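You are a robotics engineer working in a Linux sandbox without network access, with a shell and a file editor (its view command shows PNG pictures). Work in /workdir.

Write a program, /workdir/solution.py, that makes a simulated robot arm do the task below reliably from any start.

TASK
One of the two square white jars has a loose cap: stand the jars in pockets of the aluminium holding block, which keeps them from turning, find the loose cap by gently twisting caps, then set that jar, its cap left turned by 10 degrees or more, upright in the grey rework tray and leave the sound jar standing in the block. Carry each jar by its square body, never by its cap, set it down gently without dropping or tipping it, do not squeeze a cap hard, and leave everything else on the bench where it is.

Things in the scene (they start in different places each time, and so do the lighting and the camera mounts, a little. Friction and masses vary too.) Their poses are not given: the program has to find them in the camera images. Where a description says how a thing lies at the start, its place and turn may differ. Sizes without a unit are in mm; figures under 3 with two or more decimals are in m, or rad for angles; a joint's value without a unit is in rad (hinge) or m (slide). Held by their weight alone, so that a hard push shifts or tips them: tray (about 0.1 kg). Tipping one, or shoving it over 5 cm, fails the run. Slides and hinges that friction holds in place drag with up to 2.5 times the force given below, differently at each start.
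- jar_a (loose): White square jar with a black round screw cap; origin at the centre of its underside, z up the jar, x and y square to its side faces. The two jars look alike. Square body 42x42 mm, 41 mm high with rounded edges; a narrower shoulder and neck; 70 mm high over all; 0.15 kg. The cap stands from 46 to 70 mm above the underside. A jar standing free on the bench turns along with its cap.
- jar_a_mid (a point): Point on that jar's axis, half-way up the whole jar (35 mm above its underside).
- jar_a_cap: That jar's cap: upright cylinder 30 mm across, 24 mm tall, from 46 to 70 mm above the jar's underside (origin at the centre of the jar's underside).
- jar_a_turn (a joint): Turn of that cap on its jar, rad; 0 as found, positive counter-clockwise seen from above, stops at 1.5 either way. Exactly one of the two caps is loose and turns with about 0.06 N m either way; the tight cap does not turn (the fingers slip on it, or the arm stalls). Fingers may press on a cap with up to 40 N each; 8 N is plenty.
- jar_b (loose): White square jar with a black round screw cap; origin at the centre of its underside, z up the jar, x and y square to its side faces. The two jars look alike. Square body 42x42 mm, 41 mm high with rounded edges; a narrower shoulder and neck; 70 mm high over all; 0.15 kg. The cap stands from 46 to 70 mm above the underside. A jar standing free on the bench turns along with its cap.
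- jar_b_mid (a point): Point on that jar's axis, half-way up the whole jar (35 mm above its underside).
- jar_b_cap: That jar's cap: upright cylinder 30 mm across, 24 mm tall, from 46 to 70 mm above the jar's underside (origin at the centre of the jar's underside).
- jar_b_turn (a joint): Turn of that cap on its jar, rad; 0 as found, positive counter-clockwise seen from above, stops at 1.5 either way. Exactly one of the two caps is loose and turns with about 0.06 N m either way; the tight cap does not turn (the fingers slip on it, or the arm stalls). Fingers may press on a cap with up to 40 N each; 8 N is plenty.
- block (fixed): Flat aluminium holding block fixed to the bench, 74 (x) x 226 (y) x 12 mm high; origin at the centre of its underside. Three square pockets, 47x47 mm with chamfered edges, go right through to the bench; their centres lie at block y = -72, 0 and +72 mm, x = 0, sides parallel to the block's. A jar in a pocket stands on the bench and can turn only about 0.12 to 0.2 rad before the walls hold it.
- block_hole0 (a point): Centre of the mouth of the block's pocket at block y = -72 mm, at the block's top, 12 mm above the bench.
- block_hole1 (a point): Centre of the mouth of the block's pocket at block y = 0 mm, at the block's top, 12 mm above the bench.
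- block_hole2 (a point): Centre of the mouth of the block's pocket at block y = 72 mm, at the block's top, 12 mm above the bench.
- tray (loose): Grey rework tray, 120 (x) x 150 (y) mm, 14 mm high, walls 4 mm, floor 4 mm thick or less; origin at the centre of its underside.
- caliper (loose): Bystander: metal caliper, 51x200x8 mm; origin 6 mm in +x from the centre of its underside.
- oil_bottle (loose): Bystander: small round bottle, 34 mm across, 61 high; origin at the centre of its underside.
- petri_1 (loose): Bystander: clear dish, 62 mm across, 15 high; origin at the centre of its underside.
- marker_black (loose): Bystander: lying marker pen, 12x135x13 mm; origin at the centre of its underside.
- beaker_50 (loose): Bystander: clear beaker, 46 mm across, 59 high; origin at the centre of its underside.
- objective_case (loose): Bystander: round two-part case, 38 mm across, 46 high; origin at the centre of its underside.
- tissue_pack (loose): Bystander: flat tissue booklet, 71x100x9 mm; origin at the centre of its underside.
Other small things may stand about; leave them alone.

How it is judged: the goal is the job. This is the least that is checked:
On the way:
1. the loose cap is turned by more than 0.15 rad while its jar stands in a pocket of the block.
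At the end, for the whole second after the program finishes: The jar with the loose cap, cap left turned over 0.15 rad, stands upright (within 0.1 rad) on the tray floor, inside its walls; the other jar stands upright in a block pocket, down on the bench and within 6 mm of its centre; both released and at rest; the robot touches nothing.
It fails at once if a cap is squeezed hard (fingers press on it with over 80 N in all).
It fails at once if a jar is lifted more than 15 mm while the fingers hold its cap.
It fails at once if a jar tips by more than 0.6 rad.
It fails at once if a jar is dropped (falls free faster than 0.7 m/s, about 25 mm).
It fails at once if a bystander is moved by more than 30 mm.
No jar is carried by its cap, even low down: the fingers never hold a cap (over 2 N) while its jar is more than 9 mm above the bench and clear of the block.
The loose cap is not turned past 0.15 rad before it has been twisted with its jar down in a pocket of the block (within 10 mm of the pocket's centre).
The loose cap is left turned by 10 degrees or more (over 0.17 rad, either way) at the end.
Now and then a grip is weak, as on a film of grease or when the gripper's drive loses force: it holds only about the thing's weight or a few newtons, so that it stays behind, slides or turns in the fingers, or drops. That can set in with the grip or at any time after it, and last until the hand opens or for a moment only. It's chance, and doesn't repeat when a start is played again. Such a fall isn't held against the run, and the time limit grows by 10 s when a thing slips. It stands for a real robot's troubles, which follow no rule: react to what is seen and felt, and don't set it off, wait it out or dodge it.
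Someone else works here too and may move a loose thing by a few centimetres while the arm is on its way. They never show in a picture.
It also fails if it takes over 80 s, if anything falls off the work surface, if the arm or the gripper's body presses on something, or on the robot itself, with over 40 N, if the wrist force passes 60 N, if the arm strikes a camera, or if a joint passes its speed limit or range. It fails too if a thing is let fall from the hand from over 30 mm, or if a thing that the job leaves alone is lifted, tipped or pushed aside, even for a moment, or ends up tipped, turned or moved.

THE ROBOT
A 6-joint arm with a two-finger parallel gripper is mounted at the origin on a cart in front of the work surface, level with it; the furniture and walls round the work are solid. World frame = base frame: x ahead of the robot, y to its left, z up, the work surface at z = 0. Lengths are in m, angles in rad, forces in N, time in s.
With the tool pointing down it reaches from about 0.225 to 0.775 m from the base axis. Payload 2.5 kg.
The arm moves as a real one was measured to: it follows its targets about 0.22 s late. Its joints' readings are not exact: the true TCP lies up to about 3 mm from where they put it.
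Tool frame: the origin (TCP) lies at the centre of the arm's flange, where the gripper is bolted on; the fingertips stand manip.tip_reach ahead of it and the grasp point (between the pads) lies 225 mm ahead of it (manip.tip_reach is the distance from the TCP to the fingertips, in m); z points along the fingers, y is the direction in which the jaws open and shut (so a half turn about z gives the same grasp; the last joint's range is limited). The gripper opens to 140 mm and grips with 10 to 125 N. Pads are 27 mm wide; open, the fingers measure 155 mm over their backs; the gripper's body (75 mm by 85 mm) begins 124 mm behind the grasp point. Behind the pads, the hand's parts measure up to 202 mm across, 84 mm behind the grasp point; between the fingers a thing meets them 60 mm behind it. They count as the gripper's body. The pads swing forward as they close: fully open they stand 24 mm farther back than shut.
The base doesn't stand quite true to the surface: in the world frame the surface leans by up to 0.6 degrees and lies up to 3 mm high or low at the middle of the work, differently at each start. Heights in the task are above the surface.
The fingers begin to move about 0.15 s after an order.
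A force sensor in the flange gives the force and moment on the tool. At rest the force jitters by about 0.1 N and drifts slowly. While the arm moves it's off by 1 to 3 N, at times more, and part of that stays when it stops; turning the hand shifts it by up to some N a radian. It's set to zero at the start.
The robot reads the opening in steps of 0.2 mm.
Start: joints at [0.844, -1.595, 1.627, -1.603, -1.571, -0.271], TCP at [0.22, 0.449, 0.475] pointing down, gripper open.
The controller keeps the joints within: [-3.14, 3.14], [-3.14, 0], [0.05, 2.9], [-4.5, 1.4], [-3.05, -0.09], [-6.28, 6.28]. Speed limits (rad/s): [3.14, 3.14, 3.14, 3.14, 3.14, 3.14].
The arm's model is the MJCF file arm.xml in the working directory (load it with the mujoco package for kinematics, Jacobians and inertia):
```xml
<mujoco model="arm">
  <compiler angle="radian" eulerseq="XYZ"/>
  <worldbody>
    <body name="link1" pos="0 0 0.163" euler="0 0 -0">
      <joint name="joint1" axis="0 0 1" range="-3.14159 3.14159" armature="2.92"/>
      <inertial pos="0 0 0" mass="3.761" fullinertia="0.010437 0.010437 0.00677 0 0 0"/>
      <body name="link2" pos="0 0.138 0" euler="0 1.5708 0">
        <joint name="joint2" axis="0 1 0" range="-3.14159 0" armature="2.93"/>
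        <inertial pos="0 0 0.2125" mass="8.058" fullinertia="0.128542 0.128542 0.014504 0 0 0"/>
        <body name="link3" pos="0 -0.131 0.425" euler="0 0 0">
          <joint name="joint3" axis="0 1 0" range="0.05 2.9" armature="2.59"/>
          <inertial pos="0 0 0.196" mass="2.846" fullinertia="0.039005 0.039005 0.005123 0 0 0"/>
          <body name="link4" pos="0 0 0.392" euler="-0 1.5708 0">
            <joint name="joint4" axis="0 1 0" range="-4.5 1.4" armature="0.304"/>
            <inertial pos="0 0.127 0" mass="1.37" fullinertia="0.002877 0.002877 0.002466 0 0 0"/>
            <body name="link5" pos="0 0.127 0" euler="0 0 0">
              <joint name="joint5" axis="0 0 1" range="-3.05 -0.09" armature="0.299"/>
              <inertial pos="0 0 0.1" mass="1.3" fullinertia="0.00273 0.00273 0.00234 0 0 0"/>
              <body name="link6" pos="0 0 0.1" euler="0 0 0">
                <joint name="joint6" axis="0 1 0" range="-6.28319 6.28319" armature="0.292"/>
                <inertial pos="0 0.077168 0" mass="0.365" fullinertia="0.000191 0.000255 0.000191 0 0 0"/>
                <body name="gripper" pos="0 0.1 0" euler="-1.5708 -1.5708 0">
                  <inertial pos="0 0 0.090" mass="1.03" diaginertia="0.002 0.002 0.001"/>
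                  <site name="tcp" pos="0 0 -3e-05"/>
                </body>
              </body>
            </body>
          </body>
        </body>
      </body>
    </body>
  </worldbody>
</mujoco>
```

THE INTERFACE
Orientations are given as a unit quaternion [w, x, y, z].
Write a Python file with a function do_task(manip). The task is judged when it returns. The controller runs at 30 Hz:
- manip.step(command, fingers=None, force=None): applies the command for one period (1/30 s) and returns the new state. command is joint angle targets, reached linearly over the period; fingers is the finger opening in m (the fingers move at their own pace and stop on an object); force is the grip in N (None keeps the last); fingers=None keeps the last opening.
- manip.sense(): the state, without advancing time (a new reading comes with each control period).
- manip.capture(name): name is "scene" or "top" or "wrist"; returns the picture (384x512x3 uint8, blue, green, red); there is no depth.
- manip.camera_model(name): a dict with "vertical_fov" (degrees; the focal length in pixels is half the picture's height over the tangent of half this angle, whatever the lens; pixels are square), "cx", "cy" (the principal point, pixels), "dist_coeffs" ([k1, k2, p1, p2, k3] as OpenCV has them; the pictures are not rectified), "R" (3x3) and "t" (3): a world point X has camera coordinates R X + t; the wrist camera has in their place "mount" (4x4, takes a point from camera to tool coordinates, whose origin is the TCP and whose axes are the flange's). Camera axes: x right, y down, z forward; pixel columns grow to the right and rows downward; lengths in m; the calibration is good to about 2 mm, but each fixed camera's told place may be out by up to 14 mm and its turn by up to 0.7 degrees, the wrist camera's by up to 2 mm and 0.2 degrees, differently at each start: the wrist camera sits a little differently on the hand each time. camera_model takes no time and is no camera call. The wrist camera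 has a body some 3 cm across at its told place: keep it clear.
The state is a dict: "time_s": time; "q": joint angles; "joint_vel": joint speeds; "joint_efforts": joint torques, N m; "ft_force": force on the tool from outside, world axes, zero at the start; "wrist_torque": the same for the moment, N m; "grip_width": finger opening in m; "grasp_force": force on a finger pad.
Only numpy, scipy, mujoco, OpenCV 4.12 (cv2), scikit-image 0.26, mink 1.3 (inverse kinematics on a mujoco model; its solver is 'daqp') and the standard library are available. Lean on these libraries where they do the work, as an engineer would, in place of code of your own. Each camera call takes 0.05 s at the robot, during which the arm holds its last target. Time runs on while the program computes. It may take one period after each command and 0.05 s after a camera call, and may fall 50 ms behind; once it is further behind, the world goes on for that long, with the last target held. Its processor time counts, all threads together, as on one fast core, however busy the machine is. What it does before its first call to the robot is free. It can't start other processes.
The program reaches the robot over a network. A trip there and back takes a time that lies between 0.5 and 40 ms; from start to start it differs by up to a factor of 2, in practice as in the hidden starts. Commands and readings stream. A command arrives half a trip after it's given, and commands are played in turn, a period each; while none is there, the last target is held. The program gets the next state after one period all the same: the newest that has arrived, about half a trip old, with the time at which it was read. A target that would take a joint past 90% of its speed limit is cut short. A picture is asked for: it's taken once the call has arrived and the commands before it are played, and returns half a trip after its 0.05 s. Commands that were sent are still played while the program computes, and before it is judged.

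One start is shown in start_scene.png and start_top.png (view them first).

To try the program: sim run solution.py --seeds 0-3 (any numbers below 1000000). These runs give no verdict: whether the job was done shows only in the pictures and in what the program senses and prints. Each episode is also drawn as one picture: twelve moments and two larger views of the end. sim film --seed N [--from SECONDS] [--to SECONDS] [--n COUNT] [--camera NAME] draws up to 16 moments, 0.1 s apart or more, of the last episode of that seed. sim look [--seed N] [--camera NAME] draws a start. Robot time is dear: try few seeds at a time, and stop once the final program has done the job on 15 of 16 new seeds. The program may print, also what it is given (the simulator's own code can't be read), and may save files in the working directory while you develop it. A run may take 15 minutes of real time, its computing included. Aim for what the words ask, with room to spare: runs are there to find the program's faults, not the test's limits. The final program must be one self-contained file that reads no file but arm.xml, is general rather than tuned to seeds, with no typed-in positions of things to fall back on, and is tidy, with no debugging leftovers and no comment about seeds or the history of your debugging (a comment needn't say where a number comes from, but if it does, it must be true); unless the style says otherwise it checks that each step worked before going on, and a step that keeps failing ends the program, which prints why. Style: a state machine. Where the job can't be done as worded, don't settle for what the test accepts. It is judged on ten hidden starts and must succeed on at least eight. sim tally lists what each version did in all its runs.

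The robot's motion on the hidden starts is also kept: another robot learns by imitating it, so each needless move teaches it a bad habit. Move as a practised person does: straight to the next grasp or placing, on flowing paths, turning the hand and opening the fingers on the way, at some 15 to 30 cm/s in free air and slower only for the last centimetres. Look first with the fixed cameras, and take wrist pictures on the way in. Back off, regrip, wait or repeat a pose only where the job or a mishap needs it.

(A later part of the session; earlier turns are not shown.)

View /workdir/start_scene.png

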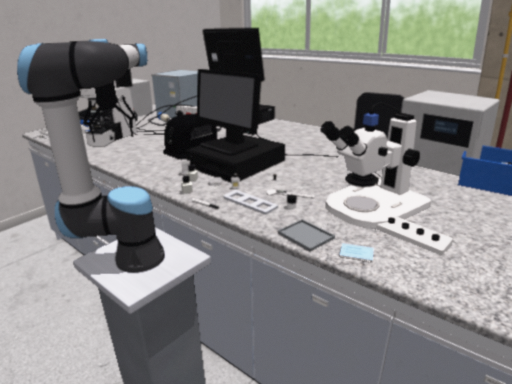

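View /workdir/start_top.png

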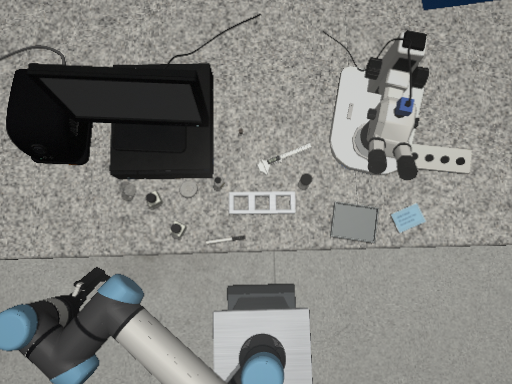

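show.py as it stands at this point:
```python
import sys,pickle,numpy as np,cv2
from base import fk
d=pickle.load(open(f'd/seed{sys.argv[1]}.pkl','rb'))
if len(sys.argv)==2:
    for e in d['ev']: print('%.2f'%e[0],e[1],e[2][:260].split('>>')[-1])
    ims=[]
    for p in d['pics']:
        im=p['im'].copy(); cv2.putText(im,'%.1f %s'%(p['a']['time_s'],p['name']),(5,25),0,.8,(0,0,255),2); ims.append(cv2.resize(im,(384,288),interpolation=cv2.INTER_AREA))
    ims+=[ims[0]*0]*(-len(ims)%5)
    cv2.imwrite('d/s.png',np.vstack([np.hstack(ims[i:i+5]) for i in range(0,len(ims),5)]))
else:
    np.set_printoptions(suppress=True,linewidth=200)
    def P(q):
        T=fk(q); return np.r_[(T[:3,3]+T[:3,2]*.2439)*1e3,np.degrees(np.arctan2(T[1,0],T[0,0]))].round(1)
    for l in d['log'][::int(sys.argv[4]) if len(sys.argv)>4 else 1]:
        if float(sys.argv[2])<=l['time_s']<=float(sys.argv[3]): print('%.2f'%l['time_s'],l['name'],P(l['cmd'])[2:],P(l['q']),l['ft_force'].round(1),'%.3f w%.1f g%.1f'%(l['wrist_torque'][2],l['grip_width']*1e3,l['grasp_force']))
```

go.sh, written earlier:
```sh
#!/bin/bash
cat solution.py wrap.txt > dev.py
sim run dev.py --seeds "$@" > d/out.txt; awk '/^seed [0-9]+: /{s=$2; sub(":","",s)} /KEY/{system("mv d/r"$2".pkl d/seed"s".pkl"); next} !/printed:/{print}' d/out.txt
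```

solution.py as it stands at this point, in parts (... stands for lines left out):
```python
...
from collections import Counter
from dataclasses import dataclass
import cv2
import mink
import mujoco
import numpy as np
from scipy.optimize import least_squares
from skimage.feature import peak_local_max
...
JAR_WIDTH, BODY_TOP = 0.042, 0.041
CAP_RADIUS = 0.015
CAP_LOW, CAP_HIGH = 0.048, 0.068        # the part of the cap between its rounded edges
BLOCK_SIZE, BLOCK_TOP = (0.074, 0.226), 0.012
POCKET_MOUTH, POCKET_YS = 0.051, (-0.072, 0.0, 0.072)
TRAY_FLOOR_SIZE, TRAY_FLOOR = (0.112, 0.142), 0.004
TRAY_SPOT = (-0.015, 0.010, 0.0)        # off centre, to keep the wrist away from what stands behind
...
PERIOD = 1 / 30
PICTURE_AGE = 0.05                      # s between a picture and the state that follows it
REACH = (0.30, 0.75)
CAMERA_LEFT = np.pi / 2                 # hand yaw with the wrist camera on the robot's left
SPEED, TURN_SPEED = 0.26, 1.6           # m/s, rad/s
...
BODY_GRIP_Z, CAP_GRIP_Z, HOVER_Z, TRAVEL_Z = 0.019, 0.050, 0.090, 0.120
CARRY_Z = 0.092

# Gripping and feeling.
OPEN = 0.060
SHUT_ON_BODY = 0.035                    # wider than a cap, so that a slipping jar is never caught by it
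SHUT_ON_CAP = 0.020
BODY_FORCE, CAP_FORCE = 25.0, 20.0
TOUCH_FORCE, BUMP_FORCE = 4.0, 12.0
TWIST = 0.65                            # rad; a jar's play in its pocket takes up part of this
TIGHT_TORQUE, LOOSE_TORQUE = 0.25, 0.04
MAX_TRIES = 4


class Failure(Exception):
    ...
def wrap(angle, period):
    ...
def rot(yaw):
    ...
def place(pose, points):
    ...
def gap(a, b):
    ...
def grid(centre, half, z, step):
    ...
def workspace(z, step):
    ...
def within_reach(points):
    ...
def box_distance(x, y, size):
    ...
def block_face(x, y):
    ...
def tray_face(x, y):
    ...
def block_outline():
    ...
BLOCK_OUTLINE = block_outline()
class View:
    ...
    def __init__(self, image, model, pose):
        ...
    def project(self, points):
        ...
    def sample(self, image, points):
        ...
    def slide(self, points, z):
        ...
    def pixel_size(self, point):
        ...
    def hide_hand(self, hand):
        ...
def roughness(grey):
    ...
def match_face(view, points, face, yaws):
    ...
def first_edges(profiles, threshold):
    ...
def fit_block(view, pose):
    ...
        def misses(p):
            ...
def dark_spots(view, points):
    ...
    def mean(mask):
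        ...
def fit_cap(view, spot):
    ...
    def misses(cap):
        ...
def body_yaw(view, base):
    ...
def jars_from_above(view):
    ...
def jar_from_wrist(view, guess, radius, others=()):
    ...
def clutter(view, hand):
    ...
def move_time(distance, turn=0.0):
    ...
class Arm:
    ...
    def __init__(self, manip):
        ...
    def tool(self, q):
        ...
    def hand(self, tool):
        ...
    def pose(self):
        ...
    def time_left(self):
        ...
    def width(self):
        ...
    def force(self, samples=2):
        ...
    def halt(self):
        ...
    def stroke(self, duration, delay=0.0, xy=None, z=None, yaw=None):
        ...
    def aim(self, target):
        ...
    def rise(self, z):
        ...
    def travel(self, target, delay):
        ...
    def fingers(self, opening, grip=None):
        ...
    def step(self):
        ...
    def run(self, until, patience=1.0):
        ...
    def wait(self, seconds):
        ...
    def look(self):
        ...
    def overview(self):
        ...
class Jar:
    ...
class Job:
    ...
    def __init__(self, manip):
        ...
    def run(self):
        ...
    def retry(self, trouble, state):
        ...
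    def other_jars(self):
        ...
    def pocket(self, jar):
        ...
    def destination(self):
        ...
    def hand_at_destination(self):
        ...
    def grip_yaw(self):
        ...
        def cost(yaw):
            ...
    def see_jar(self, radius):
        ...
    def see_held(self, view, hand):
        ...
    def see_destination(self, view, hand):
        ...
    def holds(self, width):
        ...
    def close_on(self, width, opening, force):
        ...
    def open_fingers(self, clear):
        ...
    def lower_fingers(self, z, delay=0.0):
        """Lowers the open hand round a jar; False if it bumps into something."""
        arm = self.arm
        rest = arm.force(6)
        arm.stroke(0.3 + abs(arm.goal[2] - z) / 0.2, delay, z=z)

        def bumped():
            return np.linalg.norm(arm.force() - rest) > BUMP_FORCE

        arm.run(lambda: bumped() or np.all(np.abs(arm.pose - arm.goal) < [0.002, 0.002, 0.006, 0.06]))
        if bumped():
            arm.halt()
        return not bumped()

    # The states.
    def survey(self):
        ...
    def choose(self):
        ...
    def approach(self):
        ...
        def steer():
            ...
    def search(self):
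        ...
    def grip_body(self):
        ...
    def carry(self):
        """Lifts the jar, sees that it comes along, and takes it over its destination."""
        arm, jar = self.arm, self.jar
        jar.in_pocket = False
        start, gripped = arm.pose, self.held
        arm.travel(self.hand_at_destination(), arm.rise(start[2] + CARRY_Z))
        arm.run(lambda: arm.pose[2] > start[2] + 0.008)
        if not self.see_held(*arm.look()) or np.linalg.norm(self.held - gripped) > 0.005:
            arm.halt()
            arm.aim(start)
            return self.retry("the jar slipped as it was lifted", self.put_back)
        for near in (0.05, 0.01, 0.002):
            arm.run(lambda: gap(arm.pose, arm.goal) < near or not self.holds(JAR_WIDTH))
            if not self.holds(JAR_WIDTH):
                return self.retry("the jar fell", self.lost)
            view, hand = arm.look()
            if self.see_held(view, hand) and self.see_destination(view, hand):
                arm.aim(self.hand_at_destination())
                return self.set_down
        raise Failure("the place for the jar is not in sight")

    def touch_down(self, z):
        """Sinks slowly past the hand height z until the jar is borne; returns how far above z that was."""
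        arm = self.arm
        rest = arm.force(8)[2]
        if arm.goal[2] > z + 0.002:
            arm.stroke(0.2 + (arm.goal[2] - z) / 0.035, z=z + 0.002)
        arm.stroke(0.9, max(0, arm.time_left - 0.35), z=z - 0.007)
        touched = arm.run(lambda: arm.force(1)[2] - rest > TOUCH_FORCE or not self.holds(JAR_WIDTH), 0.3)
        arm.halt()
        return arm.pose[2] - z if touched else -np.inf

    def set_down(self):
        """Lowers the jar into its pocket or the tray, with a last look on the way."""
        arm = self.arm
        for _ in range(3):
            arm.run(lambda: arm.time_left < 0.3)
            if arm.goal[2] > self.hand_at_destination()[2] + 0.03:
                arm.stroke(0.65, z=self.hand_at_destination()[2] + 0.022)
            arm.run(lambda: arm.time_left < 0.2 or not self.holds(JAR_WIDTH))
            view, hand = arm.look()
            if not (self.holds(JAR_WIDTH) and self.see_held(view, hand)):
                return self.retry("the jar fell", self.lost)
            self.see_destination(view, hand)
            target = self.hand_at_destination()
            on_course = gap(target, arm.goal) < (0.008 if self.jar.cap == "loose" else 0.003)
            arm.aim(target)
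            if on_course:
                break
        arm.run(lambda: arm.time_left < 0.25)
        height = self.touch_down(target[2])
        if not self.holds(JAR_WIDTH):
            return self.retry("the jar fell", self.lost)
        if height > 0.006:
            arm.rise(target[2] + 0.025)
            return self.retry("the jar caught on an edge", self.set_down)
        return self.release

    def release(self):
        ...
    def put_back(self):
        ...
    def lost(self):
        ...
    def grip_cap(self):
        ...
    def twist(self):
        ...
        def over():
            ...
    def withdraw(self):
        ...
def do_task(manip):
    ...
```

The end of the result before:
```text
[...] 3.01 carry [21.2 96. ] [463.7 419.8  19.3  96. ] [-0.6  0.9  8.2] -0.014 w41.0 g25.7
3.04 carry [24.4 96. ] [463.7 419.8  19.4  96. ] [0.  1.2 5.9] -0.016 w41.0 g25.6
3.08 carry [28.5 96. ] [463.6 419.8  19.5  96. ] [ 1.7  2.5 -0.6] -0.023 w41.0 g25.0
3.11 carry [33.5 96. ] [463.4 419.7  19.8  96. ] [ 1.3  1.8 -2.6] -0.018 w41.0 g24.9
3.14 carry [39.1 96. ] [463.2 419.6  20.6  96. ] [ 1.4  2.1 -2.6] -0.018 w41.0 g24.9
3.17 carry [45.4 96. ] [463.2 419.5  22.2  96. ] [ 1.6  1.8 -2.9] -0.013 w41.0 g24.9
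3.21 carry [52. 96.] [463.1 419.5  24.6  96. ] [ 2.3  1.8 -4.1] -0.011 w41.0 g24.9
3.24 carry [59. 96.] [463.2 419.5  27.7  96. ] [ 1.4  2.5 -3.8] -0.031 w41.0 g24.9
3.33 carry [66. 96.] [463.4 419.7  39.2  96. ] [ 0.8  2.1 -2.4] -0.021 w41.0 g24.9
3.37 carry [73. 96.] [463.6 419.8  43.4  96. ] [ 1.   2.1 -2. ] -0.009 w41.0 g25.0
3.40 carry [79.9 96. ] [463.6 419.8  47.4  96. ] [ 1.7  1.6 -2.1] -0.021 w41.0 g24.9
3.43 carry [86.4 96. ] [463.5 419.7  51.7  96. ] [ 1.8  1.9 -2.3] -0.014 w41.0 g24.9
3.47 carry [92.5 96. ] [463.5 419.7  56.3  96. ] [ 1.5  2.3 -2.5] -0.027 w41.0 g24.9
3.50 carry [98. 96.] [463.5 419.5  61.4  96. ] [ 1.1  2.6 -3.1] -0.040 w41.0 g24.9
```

```bash
cd /workdir; python - <<'E'
s=open('solution.py').read()
s=s.replace("BODY_FORCE, CAP_FORCE = 25.0, 20.0","BODY_FORCE, CAP_FORCE = 16.0, 20.0")
s=s.replace("TOUCH_FORCE, BUMP_FORCE = 4.0, 12.0","TOUCH_FORCE, BUMP_FORCE = 3.5, 15.0")
s=s.replace('''        if arm.goal[2] > z + 0.002:
            arm.stroke(0.2 + (arm.goal[2] - z) / 0.035, z=z + 0.002)
        arm.stroke(0.9, max(0, arm.time_left - 0.35), z=z - 0.007)
''','''        if arm.goal[2] > z + 0.005:
            arm.stroke(0.2 + (arm.goal[2] - z) / 0.06, z=z + 0.005)
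        arm.stroke(2.4, max(0, arm.time_left - 0.7), z=z - 0.008)
''')
s=s.replace('''        rest = arm.force(6)
        arm.stroke(0.3''','''        arm.stroke(0.3''').replace("np.linalg.norm(arm.force() - rest) > BUMP_FORCE","np.linalg.norm(arm.force(1)) > BUMP_FORCE")
s=s.replace("[0.002, 0.002, 0.006, 0.06]","[0.002, 0.002, 0.009, 0.08]")
s=s.replace('''            if not (self.holds(JAR_WIDTH) and self.see_held(view, hand)):
                return self.retry("the jar fell", self.lost)
''','''            if not self.holds(JAR_WIDTH):
                return self.retry("the jar fell", self.lost)
            self.see_held(view, hand)
''')
s=s.replace('''            if self.see_held(view, hand) and self.see_destination(view, hand):''','''            self.see_held(view, hand)
            if self.see_destination(view, hand):''')
open('solution.py','w').write(s)
E
sed -i 's/^_mm=/np.set_printoptions(suppress=True)\n_mm=/' wrap.txt
./go.sh 1-2; python show.py 2;  python show.py 1 | tail -22
```

View /workdir/d/s.png

```text
seed 1: ran (24.26 s, 0.32 s of it while the program computed)
  peaks (forces smoothed over 0.04 s; joint_speed as a share of its limit): {'wrist_N': 17.12, 'joint_speed': 0.38}
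    cap tight: 0.032 N m, peak 0.378 N m, hand turned 0.19 rad
    cap loose: 0.165 N m, peak 0.172 N m, hand turned 0.62 rad
    done: the jar with the loose cap is in the tray, and the sound one is in the block
seed 2: ran (28.65 s, 0.36 s of it while the program computed)
  peaks (forces smoothed over 0.04 s; joint_speed as a share of its limit): {'wrist_N': 16.27, 'joint_speed': 0.54}; upsets: ['jar_a was moved 19 mm at 1.6 s']
    10.7 s: the jar slipped as it was lifted
    cap tight: 0.034 N m, peak 0.257 N m, hand turned 0.13 rad
    cap loose: 0.129 N m, peak 0.153 N m, hand turned 0.62 rad
    done: the jar with the loose cap is in the tray, and the sound one is in the block
seed 1 drawn, picture: /workdir/pics/film_6_1.png
seed 2 drawn, picture: /workdir/pics/film_6_2.png
2 run
0.00 g 
0.00    survey  [array([416.2, 318. ,   0. ,  22. ]), array([524. , 403.1,   0. ,  52. ])] [486.  27.  12. -10.] [ 440. -260.    4.  -10.]
0.00 choose 
0.00 approach 
1.49    see_jar True [404.7 311.9   0.2  22. ] hand [377.3 345.8 149.3  25.8] goal [416.2 318.   90.   22. ]
1.78    see_jar True [405.3 312.4   0.9  22. ] hand [406.8 321.1 111.8  22.3] goal [404.7 311.9  90.   22. ]
1.78 grip_body 
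2.82 carry 
3.17    see_held True [ -0.1  -2.  -19.5]
4.82    see_held True [ -0.2  -1.9 -19.5]
4.82    see_destination True [476.4  20.6  11.8  -9.6] hand [467.3  -6.5 112.9  78.5]
4.82 set_down 
5.40    see_held True [ -0.  -2. -19.]
5.40    see_destination True [476.2  22.   10.7  -9.8] hand [463.9 -49.   79.1  80.3]
6.53    touch_down 0.0012680564540001014 [-1.3 -0.1  5.9]
6.53 release 
6.79    see_jar True [464.  -49.6  -0.6  80. ] hand [461.9 -48.6  18.7  80.2] goal [461.9 -48.6  18.9  80.2]
6.79 choose 
6.79 approach 
9.01    see_jar True [528.  389.1  -3.7  64. ] hand [509.8 347.8 115.9  52.7] goal [514.5 396.7  89.8  52. ]
9.36    see_jar True [528.1 389.   -0.7  64. ] hand [518.2 387.6 100.4  56. ] goal [528.  389.1  89.8  64. ]
9.36 grip_body 
10.39 carry 
10.74    see_held True [  0.6  -1.8 -25.3]
10.74 put_back 
10.84    touch_down 0.019639445814678802 [-0.1 -0.6  3. ]
11.11 approach 
11.17    see_jar True [530.3 387.9   0.7  64. ] hand [528.7 389.3  43.3  64. ] goal [528.1 389.   89.3  64. ]
11.92    see_jar True [530.1 387.4  -0.4  64. ] hand [530.8 388.2  95.6  64. ] goal [530.3 387.9  89.3  64. ]
11.92 grip_body 
12.95 carry 
13.30    see_held True [  1.5  -1.9 -17.7]
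14.98    see_held True [  1.7  -1.9 -17.5]
14.98    see_destination True [476.5  20.7  11.2  -9.4] hand [482.3  57.  111.7  79.8]
14.98 set_down 
15.54    see_held True [  1.6  -1.8 -17.8]
15.54    see_destination True [476.3  21.9  10.7  -9.8] hand [475.   20.   76.   80.6]
16.71    touch_down 0.000990466972902497 [-1.7  0.1  6.4]
16.71 release 
16.96    see_jar True [476.6  21.7  -0.3  80. ] hand [474.2  20.7  17.3  80.2] goal [474.2  20.7  17.5  80.2]
16.96 choose 
16.96 grip_cap 
17.79 twist 
18.52 choose 
18.52 grip_cap 
19.96 twist 
21.82 grip_body 
22.62 carry 
22.98    see_held True [ -0.3  -1.9 -20. ]
24.09    see_held True [ -0.2  -1.9 -19.7]
24.09    see_destination False [ 430.4 -266.4    3.8  -10. ] hand [ 426.  -220.9  111.3   80. ]
24.35    see_held True [ -0.4  -1.9 -20.3]
24.35    see_destination True [ 430.4 -263.9    3.8  -14. ] hand [ 418.9 -248.7  111.3   80. ]
24.35 set_down 
24.93    see_held True [ -0.3  -1.9 -20.1]
24.93    see_destination True [ 427.9 -263.9    3.8  -14. ] hand [ 416.8 -250.3   80.5   76.4]
26.47    touch_down -0.0018984197372435285 [-1.6  1.8  8.5]
26.47 release 
26.72    see_jar True [ 416.  -250.8    1.9   76. ] hand [ 414.1 -249.9   21.8   76. ] goal [ 414.1 -249.8   22.    76. ]
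26.72 withdraw 
12.00    see_destination True [477.2  20.8  11.7   4.2] hand [477.4  20.8  79.5  94.4]
13.17    touch_down 0.0010682228526888021 [-1.2  2.   8.3]
13.17 release 
13.42    see_jar True [477.5  20.5   0.7   2. ] hand [477.   20.8  20.3  94.2] goal [477.   20.7  20.6  94.2]
13.42 choose 
13.42 grip_cap 
14.25 twist 
15.08 choose 
15.08 grip_cap 
16.52 twist 
18.38 grip_body 
19.15 carry 
19.50    see_held True [ -0.1  -0.4 -20.2]
20.42    see_held True [  0.1  -0.3 -19.4]
20.42    see_destination True [ 456.8 -218.2    4.1    0. ] hand [ 446.7 -169.1  112.8   90.5]
20.42 set_down 
20.97    see_held True [ -0.   -0.4 -19.9]
20.97    see_destination True [ 451.8 -215.7    4.1   -4. ] hand [ 441.  -207.7   81.2   90. ]
22.07    touch_down 0.001803608432922578 [-0.6  3.4  8.1]
22.07 release 
22.32    see_jar True [ 437.7 -204.7    5.8   86. ] hand [ 437.2 -204.6   25.5   86. ] goal [ 437.1 -204.5   25.8   86. ]
22.32 withdraw
```

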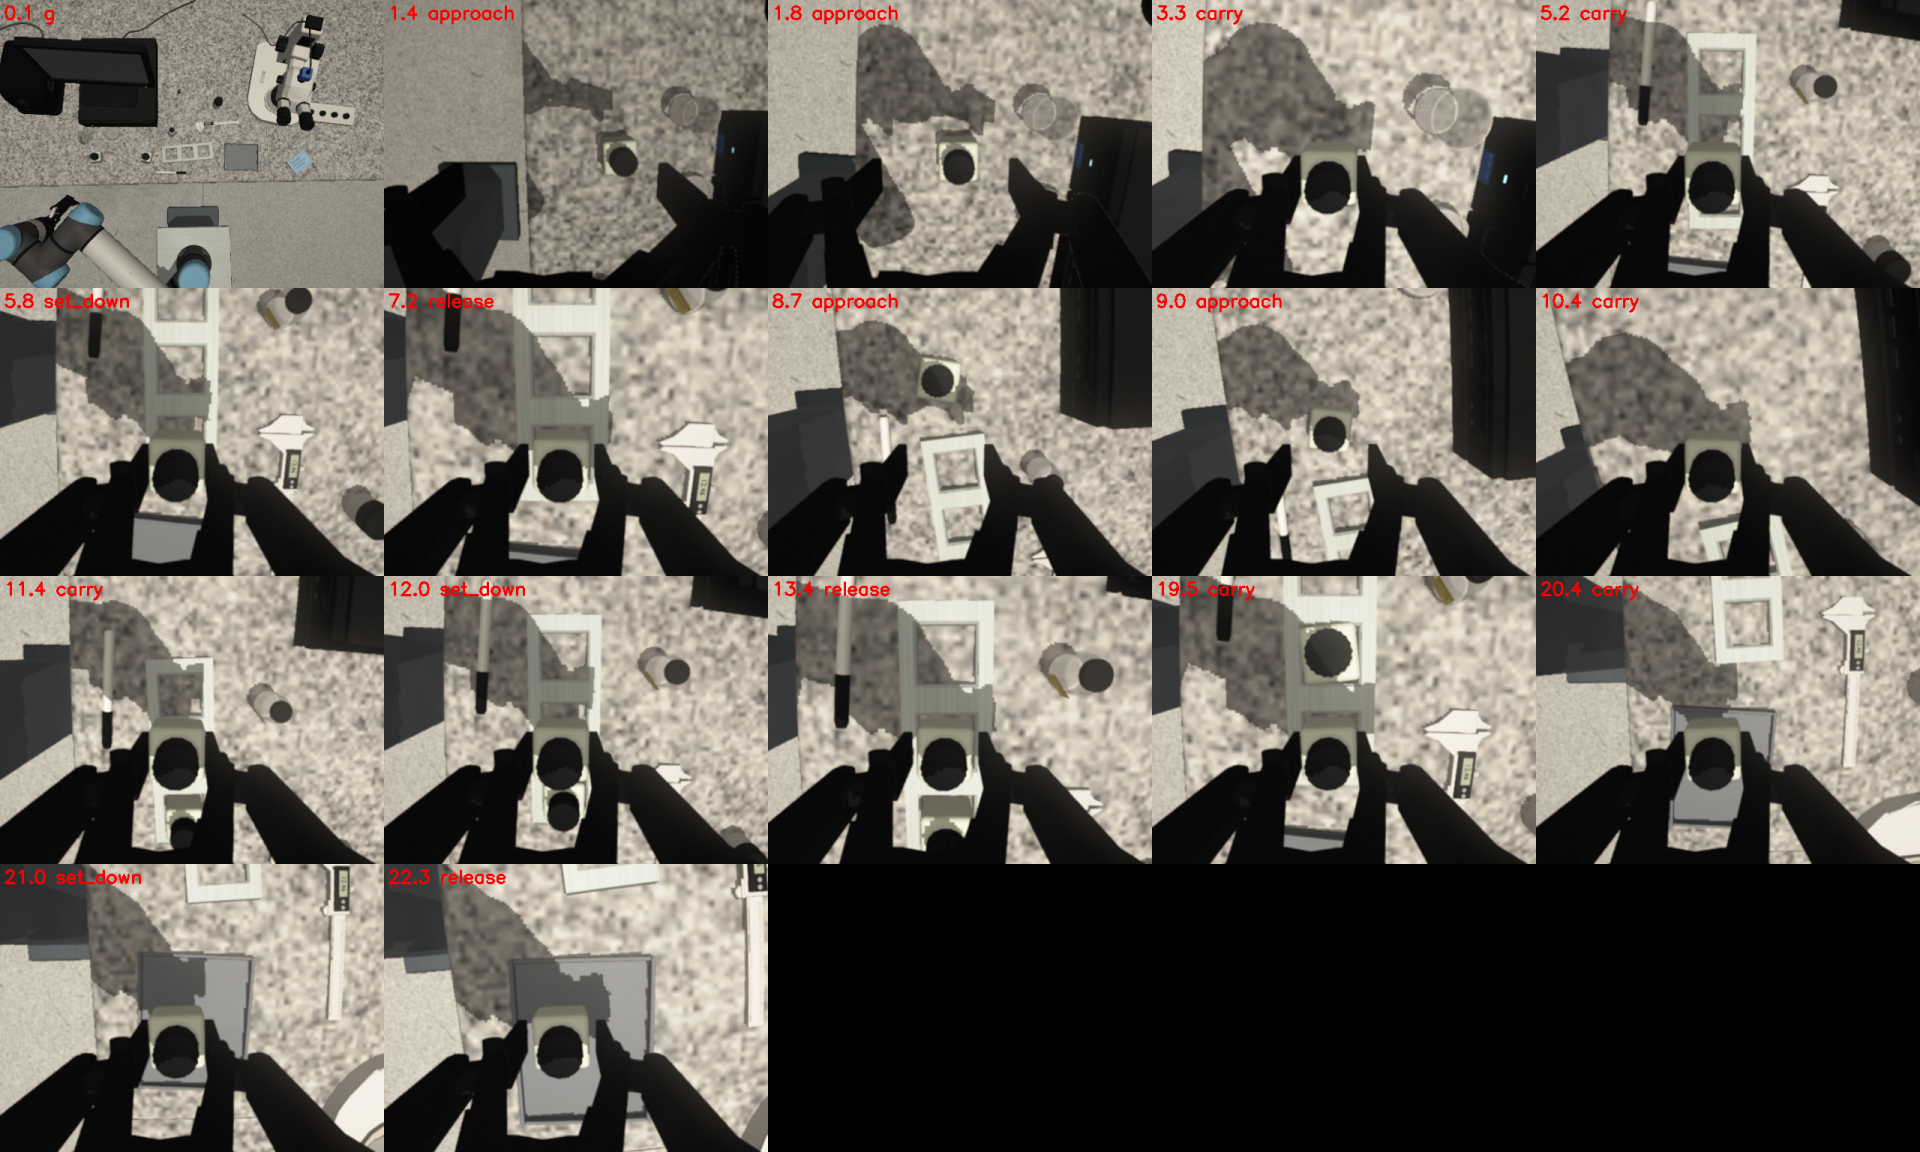

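```bash
cd /workdir; cat > pic.py <<'E'
import sys,pickle,numpy as np,cv2
ims=[]
for a in sys.argv[1:]:
    s,t=a.split(':'); d=pickle.load(open(f'd/seed{s}.pkl','rb')); p=min(d['pics'],key=lambda p:abs(p['a']['time_s']-float(t)))
    ims.append(cv2.resize((255*(p['im'][130:350,130:350]/255.)**.6).astype(np.uint8),None,fx=2.4,fy=2.4,interpolation=cv2.INTER_CUBIC))
ims+=[ims[0]*0]*(-len(ims)%3)
cv2.imwrite('d/s.png',np.vstack([np.hstack(ims[i:i+3]) for i in range(0,len(ims),3)]))
E
python pic.py 2:10.74 2:13.3 2:24.09 1:7.2 1:19.5 1:22.3; python show.py 1 14.1 15.3; python show.py 1 16.4 19.3 2; python show.py 2 10.3 11.2
```

View /workdir/d/s.png

```text
14.12 grip_cap [49.7 94.2] [477.6  20.5  47.9  94.2] [ 1.7  1.8 -0.4] -0.027 w57.7 g0.0
14.15 grip_cap [49.7 94.2] [477.6  20.5  48.3  94.2] [ 1.8  1.9 -0.3] -0.000 w50.0 g0.0
14.18 grip_cap [49.7 94.2] [477.6  20.5  48.7  94.2] [2.1 1.8 0.1] -0.024 w41.8 g0.0
14.22 grip_cap [49.7 94.2] [477.5  20.5  48.9  94.2] [ 1.6  1.9 -0.5] -0.042 w33.5 g0.0
14.25 grip_cap [49.7 94.2] [477.6  20.5  49.2  94.2] [1.4 1.7 1. ] -0.010 w28.5 g21.5
14.28 twist [49.7 94.3] [477.5  20.5  49.3  94.2] [ 1.5  2.1 -1.7] -0.007 w28.5 g21.3
14.32 twist [49.7 94.6] [477.4  20.5  49.3  94.2] [ 1.2  1.9 -2.1] -0.020 w28.5 g21.3
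14.35 twist [49.7 95. ] [477.4  20.5  49.3  94.2] [ 1.5  1.8 -1.9] -0.023 w28.5 g21.3
14.38 twist [49.7 95.5] [477.4  20.5  49.4  94.3] [ 1.3  1.8 -1.9] -0.015 w28.5 g21.3
14.42 twist [49.7 96.2] [477.4  20.5  49.4  94.4] [ 1.2  1.9 -2.3] -0.015 w28.5 g21.3
14.45 twist [49.7 97. ] [477.4  20.5  49.5  94.5] [ 0.9  2.2 -2.1] -0.025 w28.5 g21.3
14.48 twist [49.7 97.9] [477.4  20.5  49.5  94.8] [ 1.1  2.3 -2.4] -0.030 w28.5 g21.3
14.52 twist [49.7 98.9] [477.4  20.5  49.5  95.1] [ 1.1  2.3 -2.1] -0.011 w28.5 g21.3
14.55 twist [ 49.7 100.1] [477.4  20.5  49.5  95.5] [ 1.3  2.3 -2.2] -0.028 w28.5 g21.3
14.58 twist [ 49.7 101.3] [477.4  20.5  49.5  96.1] [ 1.2  2.5 -2.2] -0.025 w28.5 g21.3
14.62 twist [ 49.7 102.5] [477.4  20.5  49.5  96.7] [ 1.6  2.5 -2.2] -0.014 w28.5 g21.3
14.65 twist [ 49.7 103.9] [477.4  20.5  49.5  97.5] [ 1.6  1.9 -1.9] -0.016 w28.5 g21.3
14.68 twist [ 49.7 105.3] [477.4  20.5  49.5  98.3] [ 1.7  2.2 -2. ] -0.018 w28.5 g21.3
14.72 twist [ 49.7 106.8] [477.4  20.5  49.5  99.3] [ 1.5  2.1 -1.7] -0.037 w28.5 g21.3
14.75 twist [ 49.7 108.2] [477.4  20.6  49.5 100.3] [ 1.8  2.7 -2.3] -0.047 w28.5 g21.3
14.78 twist [ 49.7 109.8] [477.4  20.7  49.5 101.4] [ 2.6  3.4 -2.3] -0.089 w28.5 g21.3
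14.82 twist [ 49.7 111.3] [477.5  20.8  49.6 102.6] [ 3.7  4.5 -2.6] -0.129 w28.5 g21.2
14.85 twist [ 49.7 112.9] [477.7  20.9  49.6 103.9] [ 4.9  6.1 -1.7] -0.179 w28.5 g21.2
14.88 twist [ 49.7 114.4] [477.7  20.9  49.7 105.2] [4.  4.4 0.3] -0.388 w28.5 g21.4
14.92 twist [ 49.7 105.2] [477.7  20.8  49.7 106.5] [ 3.2  4.1 -0.8] -0.509 w28.5 g21.3
14.95 twist [ 49.7 105.2] [477.7  20.6  49.7 107.8] [ 2.7  3.4 -1.2] -0.684 w28.5 g21.3
14.98 twist [ 49.7 105.2] [477.7  20.6  49.7 108.6] [ 3.4  3.2 -0.9] -0.630 w28.5 g21.2
15.02 twist [ 49.7 105.2] [477.7  20.7  49.7 108.7] [ 3.1  2.4 -0.8] -0.639 w28.5 g21.2
15.05 twist [ 49.7 105.2] [477.7  20.7  49.7 108.3] [ 1.3  3.3 -0.7] -0.036 w30.8 g0.0
15.08 twist [ 49.7 105.2] [477.6  20.7  49.7 107.8] [ 1.8  2.4 -0.1] -0.028 w38.4 g0.0
15.12 grip_cap [ 50.2 105.2] [477.6  20.8  49.7 107.4] [ 1.3  2.5 -0.1] -0.030 w46.7 g0.0
15.15 grip_cap [ 51.7 105.2] [477.7  20.8  49.7 106.9] [ 1.5  2.2 -0.4] -0.036 w55.1 g0.0
15.18 grip_cap [ 54.  105.2] [477.7  20.8  49.7 106.5] [ 1.7  2.5 -0.7] -0.026 w59.5 g0.0
15.22 grip_cap [ 57.  105.2] [477.6  20.9  49.9 106.2] [ 1.4  2.7 -1.1] -0.037 w60.0 g0.0
15.25 grip_cap [ 60.3 105.2] [477.6  20.9  50.4 106. ] [ 1.7  2.8 -1.3] -0.016 w60.0 g0.0
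15.28 grip_cap [ 63.8 105.2] [477.6  20.9  51.2 105.8] [ 1.5  3.  -1.4] -0.021 w60.0 g0.0
16.42 grip_cap [49.7 94.2] [482.8 -51.   50.6  94.3] [1.5 2.  0.2] -0.007 w50.0 g0.0
16.48 grip_cap [49.7 94.2] [482.8 -51.1  50.2  94.2] [1.2 1.7 0.5] -0.028 w33.5 g0.0
16.55 twist [49.7 94.3] [483.  -51.2  50.2  94.2] [-0.9  3.5  7.3] -0.000 w28.5 g21.5
16.62 twist [49.7 95. ] [483.  -51.2  50.2  94.3] [-1.1  3.8  9. ] -0.027 w28.5 g21.6
16.68 twist [49.7 96.2] [483.  -51.2  50.2  94.4] [-1.2  3.5  9.5] -0.055 w28.5 g21.7
16.75 twist [49.7 97.9] [483.1 -51.3  50.2  94.8] [-0.6  3.2  8.9] -0.065 w28.5 g21.6
16.82 twist [ 49.7 100.1] [483.2 -51.4  50.2  95.5] [0.3 2.8 7.6] -0.068 w28.5 g21.5
16.88 twist [ 49.7 102.5] [483.3 -51.4  50.2  96.7] [1.3 2.4 7.2] -0.047 w28.5 g21.5
16.95 twist [ 49.7 105.3] [483.3 -51.3  50.2  98.3] [0.1 4.3 9.2] -0.133 w28.5 g21.6
17.02 twist [ 49.7 108.2] [483.2 -51.3  50.2 100.3] [0.5 4.  8.7] -0.131 w28.5 g21.6
17.08 twist [ 49.7 111.3] [483.2 -51.3  50.1 102.6] [0.  3.9 8.3] -0.143 w28.5 g21.6
17.15 twist [ 49.7 114.4] [483.2 -51.3  50.1 105.2] [0.4 5.1 8.8] -0.152 w28.5 g21.6
17.22 twist [ 49.7 117.5] [483.2 -51.3  50.1 107.9] [-0.4  4.7  8.6] -0.159 w28.5 g21.6
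17.28 twist [ 49.7 120.4] [483.1 -51.3  50.1 110.9] [-0.2  4.2  9.2] -0.160 w28.5 g21.6
17.35 twist [ 49.7 123.2] [483.1 -51.3  50.1 113.8] [-0.8  4.5  8.5] -0.175 w28.5 g21.7
17.42 twist [ 49.7 125.7] [483.1 -51.3  50.1 116.7] [-1.4  4.8  9.4] -0.162 w28.5 g21.7
17.48 twist [ 49.7 127.8] [483.1 -51.3  50.1 119.6] [-1.   5.2  9.6] -0.168 w28.5 g21.7
17.55 twist [ 49.7 129.5] [483.1 -51.4  50.1 122.2] [-1.5  5.6  9.4] -0.175 w28.5 g21.7
17.62 twist [ 49.7 130.8] [483.  -51.4  50.1 124.6] [-2.2  5.6  9.9] -0.168 w28.5 g21.7
17.68 twist [ 49.7 131.4] [483.  -51.4  50.1 126.7] [-2.6  5.4 10.3] -0.174 w28.5 g21.7
17.75 twist [ 49.7 131.5] [483.  -51.4  50.1 128.4] [-2.2  5.7 10.7] -0.174 w28.5 g21.7
17.82 twist [ 49.7 131.5] [483.  -51.4  50.1 129.6] [-2.3  5.6 10.1] -0.169 w28.5 g21.7
17.88 twist [ 49.7 131.5] [483.  -51.4  50.1 130.4] [-1.9  5.7 10.9] -0.176 w28.5 g21.7
17.95 twist [ 49.7 131.5] [483.  -51.4  50.1 130.9] [-2.4  5.7 10.4] -0.159 w28.5 g21.7
18.02 twist [ 49.7 131.5] [482.9 -51.3  49.9 131.1] [1.4 4.9 0.4] -0.050 w38.4 g0.0
18.08 twist [ 49.7 130.6] [482.9 -51.3  49.7 131.3] [1.7 4.7 0.4] -0.053 w55.1 g0.0
18.15 twist [ 49.7 128. ] [482.9 -51.3  49.7 131.2] [1.6 4.7 0.2] -0.055 w60.0 g0.0
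18.22 twist [ 49.7 124.2] [482.9 -51.3  49.7 130.6] [1.8 4.5 0.9] -0.055 w60.0 g0.0
18.28 twist [ 49.7 119.6] [482.9 -51.3  49.7 129.1] [1.9 4.8 0.8] -0.041 w60.0 g0.0
18.35 twist [ 49.7 114.4] [482.9 -51.3  49.7 126.7] [2.  4.6 0.7] -0.041 w60.0 g0.0
18.42 grip_body [ 49.2 109.2] [482.9 -51.3  49.7 123.3] [1.7 3.8 0.4] -0.050 w60.0 g0.0
18.48 grip_body [ 45.9 104.2] [482.9 -51.3  49.6 119.2] [1.3 3.9 1. ] -0.050 w60.0 g0.0
18.55 grip_body [40.4 99.8] [482.9 -51.3  49.1 114.7] [1.3 3.5 1.5] -0.044 w60.0 g0.0
18.62 grip_body [34.  96.5] [483.  -51.3  47.3 110.1] [1.9 3.5 1. ] -0.029 w60.0 g0.0
18.68 grip_body [27.6 94.6] [483.  -51.3  43.9 105.7] [1.8 2.  1.2] -0.021 w60.0 g0.0
18.75 grip_body [22.7 94.2] [483.  -51.3  39.4 101.9] [1.5 2.3 1.9] -0.025 w60.0 g0.0
18.82 grip_body [20.2 94.2] [483.  -51.3  34.2  98.9] [1.3 1.7 0.5] -0.028 w60.0 g0.0
18.88 grip_body [20.1 94.2] [482.9 -51.3  29.4  97. ] [1.5 1.8 0.9] -0.024 w60.0 g0.0
18.95 grip_body [20.1 94.2] [482.8 -51.3  25.7  95.8] [ 1.9  1.9 -0.3] -0.019 w60.0 g0.0
19.02 grip_body [20.1 94.2] [482.8 -51.3  23.4  95.2] [1.3 1.9 0.1] -0.027 w60.0 g0.0
19.08 grip_body [20.1 94.2] [482.8 -51.3  21.9  94.8] [1.6 1.6 0.1] -0.016 w57.7 g0.0
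19.15 grip_body [20.1 94.2] [482.9 -51.3  21.1  94.5] [ 4.2  2.9 14.6] 0.013 w42.1 g10.2
19.22 carry [22.8 94.2] [483.1 -51.3  21.2  94.4] [-2.7  3.3 15.2] 0.012 w41.9 g15.5
19.28 carry [30.  94.2] [483.1 -51.3  21.3  94.3] [1.1 2.  3.8] -0.000 w41.8 g15.2
10.32 grip_body [18.3 64. ] [528.1 389.   19.8  64. ] [ 0.4 -0.4 -0.2] -0.003 w50.0 g0.0
10.36 grip_body [18.3 64. ] [528.  389.   19.4  64. ] [-4.   2.8  1.2] 0.020 w41.9 g2.1
10.39 grip_body [18.3 64. ] [528.3 389.   19.4  64. ] [-2.8 -1.8  9.9] -0.002 w41.3 g17.4
10.43 carry [19. 64.] [528.3 389.1  19.4  64. ] [-1.4 -1.2  7.5] 0.003 w41.3 g17.1
10.46 carry [21. 64.] [528.4 389.1  19.4  64. ] [-2.4 -2.  10.8] 0.014 w41.3 g17.5
10.49 carry [24.1 64. ] [528.4 389.1  19.4  64. ] [-1.8 -1.7  7.4] 0.013 w41.3 g17.2
10.53 carry [28.2 64. ] [528.3 389.1  19.5  64. ] [ 0.7 -0.1  1. ] 0.002 w41.3 g16.7
10.56 carry [33.2 64. ] [528.1 389.   19.7  64. ] [ 0.2 -0.  -1.7] -0.008 w41.3 g16.5
10.59 carry [38.9 64. ] [527.9 388.9  20.5  64. ] [ 0.  -0.3 -2.1] 0.000 w41.3 g16.2
10.62 carry [45.1 64. ] [527.8 388.9  22.   64. ] [ 0.3 -0.  -2.7] 0.011 w41.3 g15.6
10.66 carry [51.8 64. ] [527.8 388.8  24.4  64. ] [ 0.9  0.2 -2.7] 0.008 w41.5 g10.0
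10.69 carry [58.7 64. ] [527.9 388.9  27.5  64. ] [ 0.9  0.8 -1.8] -0.002 w41.6 g8.4
10.78 put_back [33.3 64. ] [528.1 389.   37.9  64. ] [ 0.1  0.2 -0.7] -0.025 w41.6 g6.2
10.81 put_back [33. 64.] [528.3 389.1  42.   64. ] [ 0.3 -0.8  2. ] -0.007 w39.5 g0.0
10.84 put_back [32.5 64. ] [528.8 389.4  44.2  64. ] [-0.1 -0.6  3. ] -0.004 w35.5 g0.0
10.88 put_back [44.2 64. ] [528.9 389.4  43.9  64. ] [-0.4 -0.4  1.3] -0.002 w35.0 g0.0
10.91 put_back [44.2 64. ] [528.7 389.3  42.4  64. ] [ 0.1 -0.7 -0.2] 0.002 w35.0 g0.0
10.94 put_back [44.2 64. ] [528.3 389.1  41.2  64. ] [-0.5 -0.4  3.4] -0.021 w35.0 g3.3
10.97 put_back [44.2 64. ] [528.3 389.1  41.3  64. ] [ 0.5 -0.2  0.5] -0.004 w35.0 g0.1
11.01 put_back [44.2 64. ] [528.4 389.1  41.6  64. ] [ 0.1 -0.6  0.1] 0.007 w37.3 g0.0
11.04 put_back [44.2 64. ] [528.5 389.2  42.   64. ] [ 0.1 -0.2  0.1] -0.004 w45.0 g0.0
11.07 put_back [44.2 64. ] [528.6 389.2  42.4  64. ] [ 0.3 -0.3  0.3] 0.000 w53.2 g0.0
11.11 put_back [44.2 64. ] [528.6 389.3  42.8  64. ] [-0.2 -0.1  0.3] 0.001 w59.2 g0.0
11.20 approach [44.9 64. ] [528.8 389.3  43.5  64. ] [0.1 0.1 0.2] 0.000 w60.0 g0.0
```

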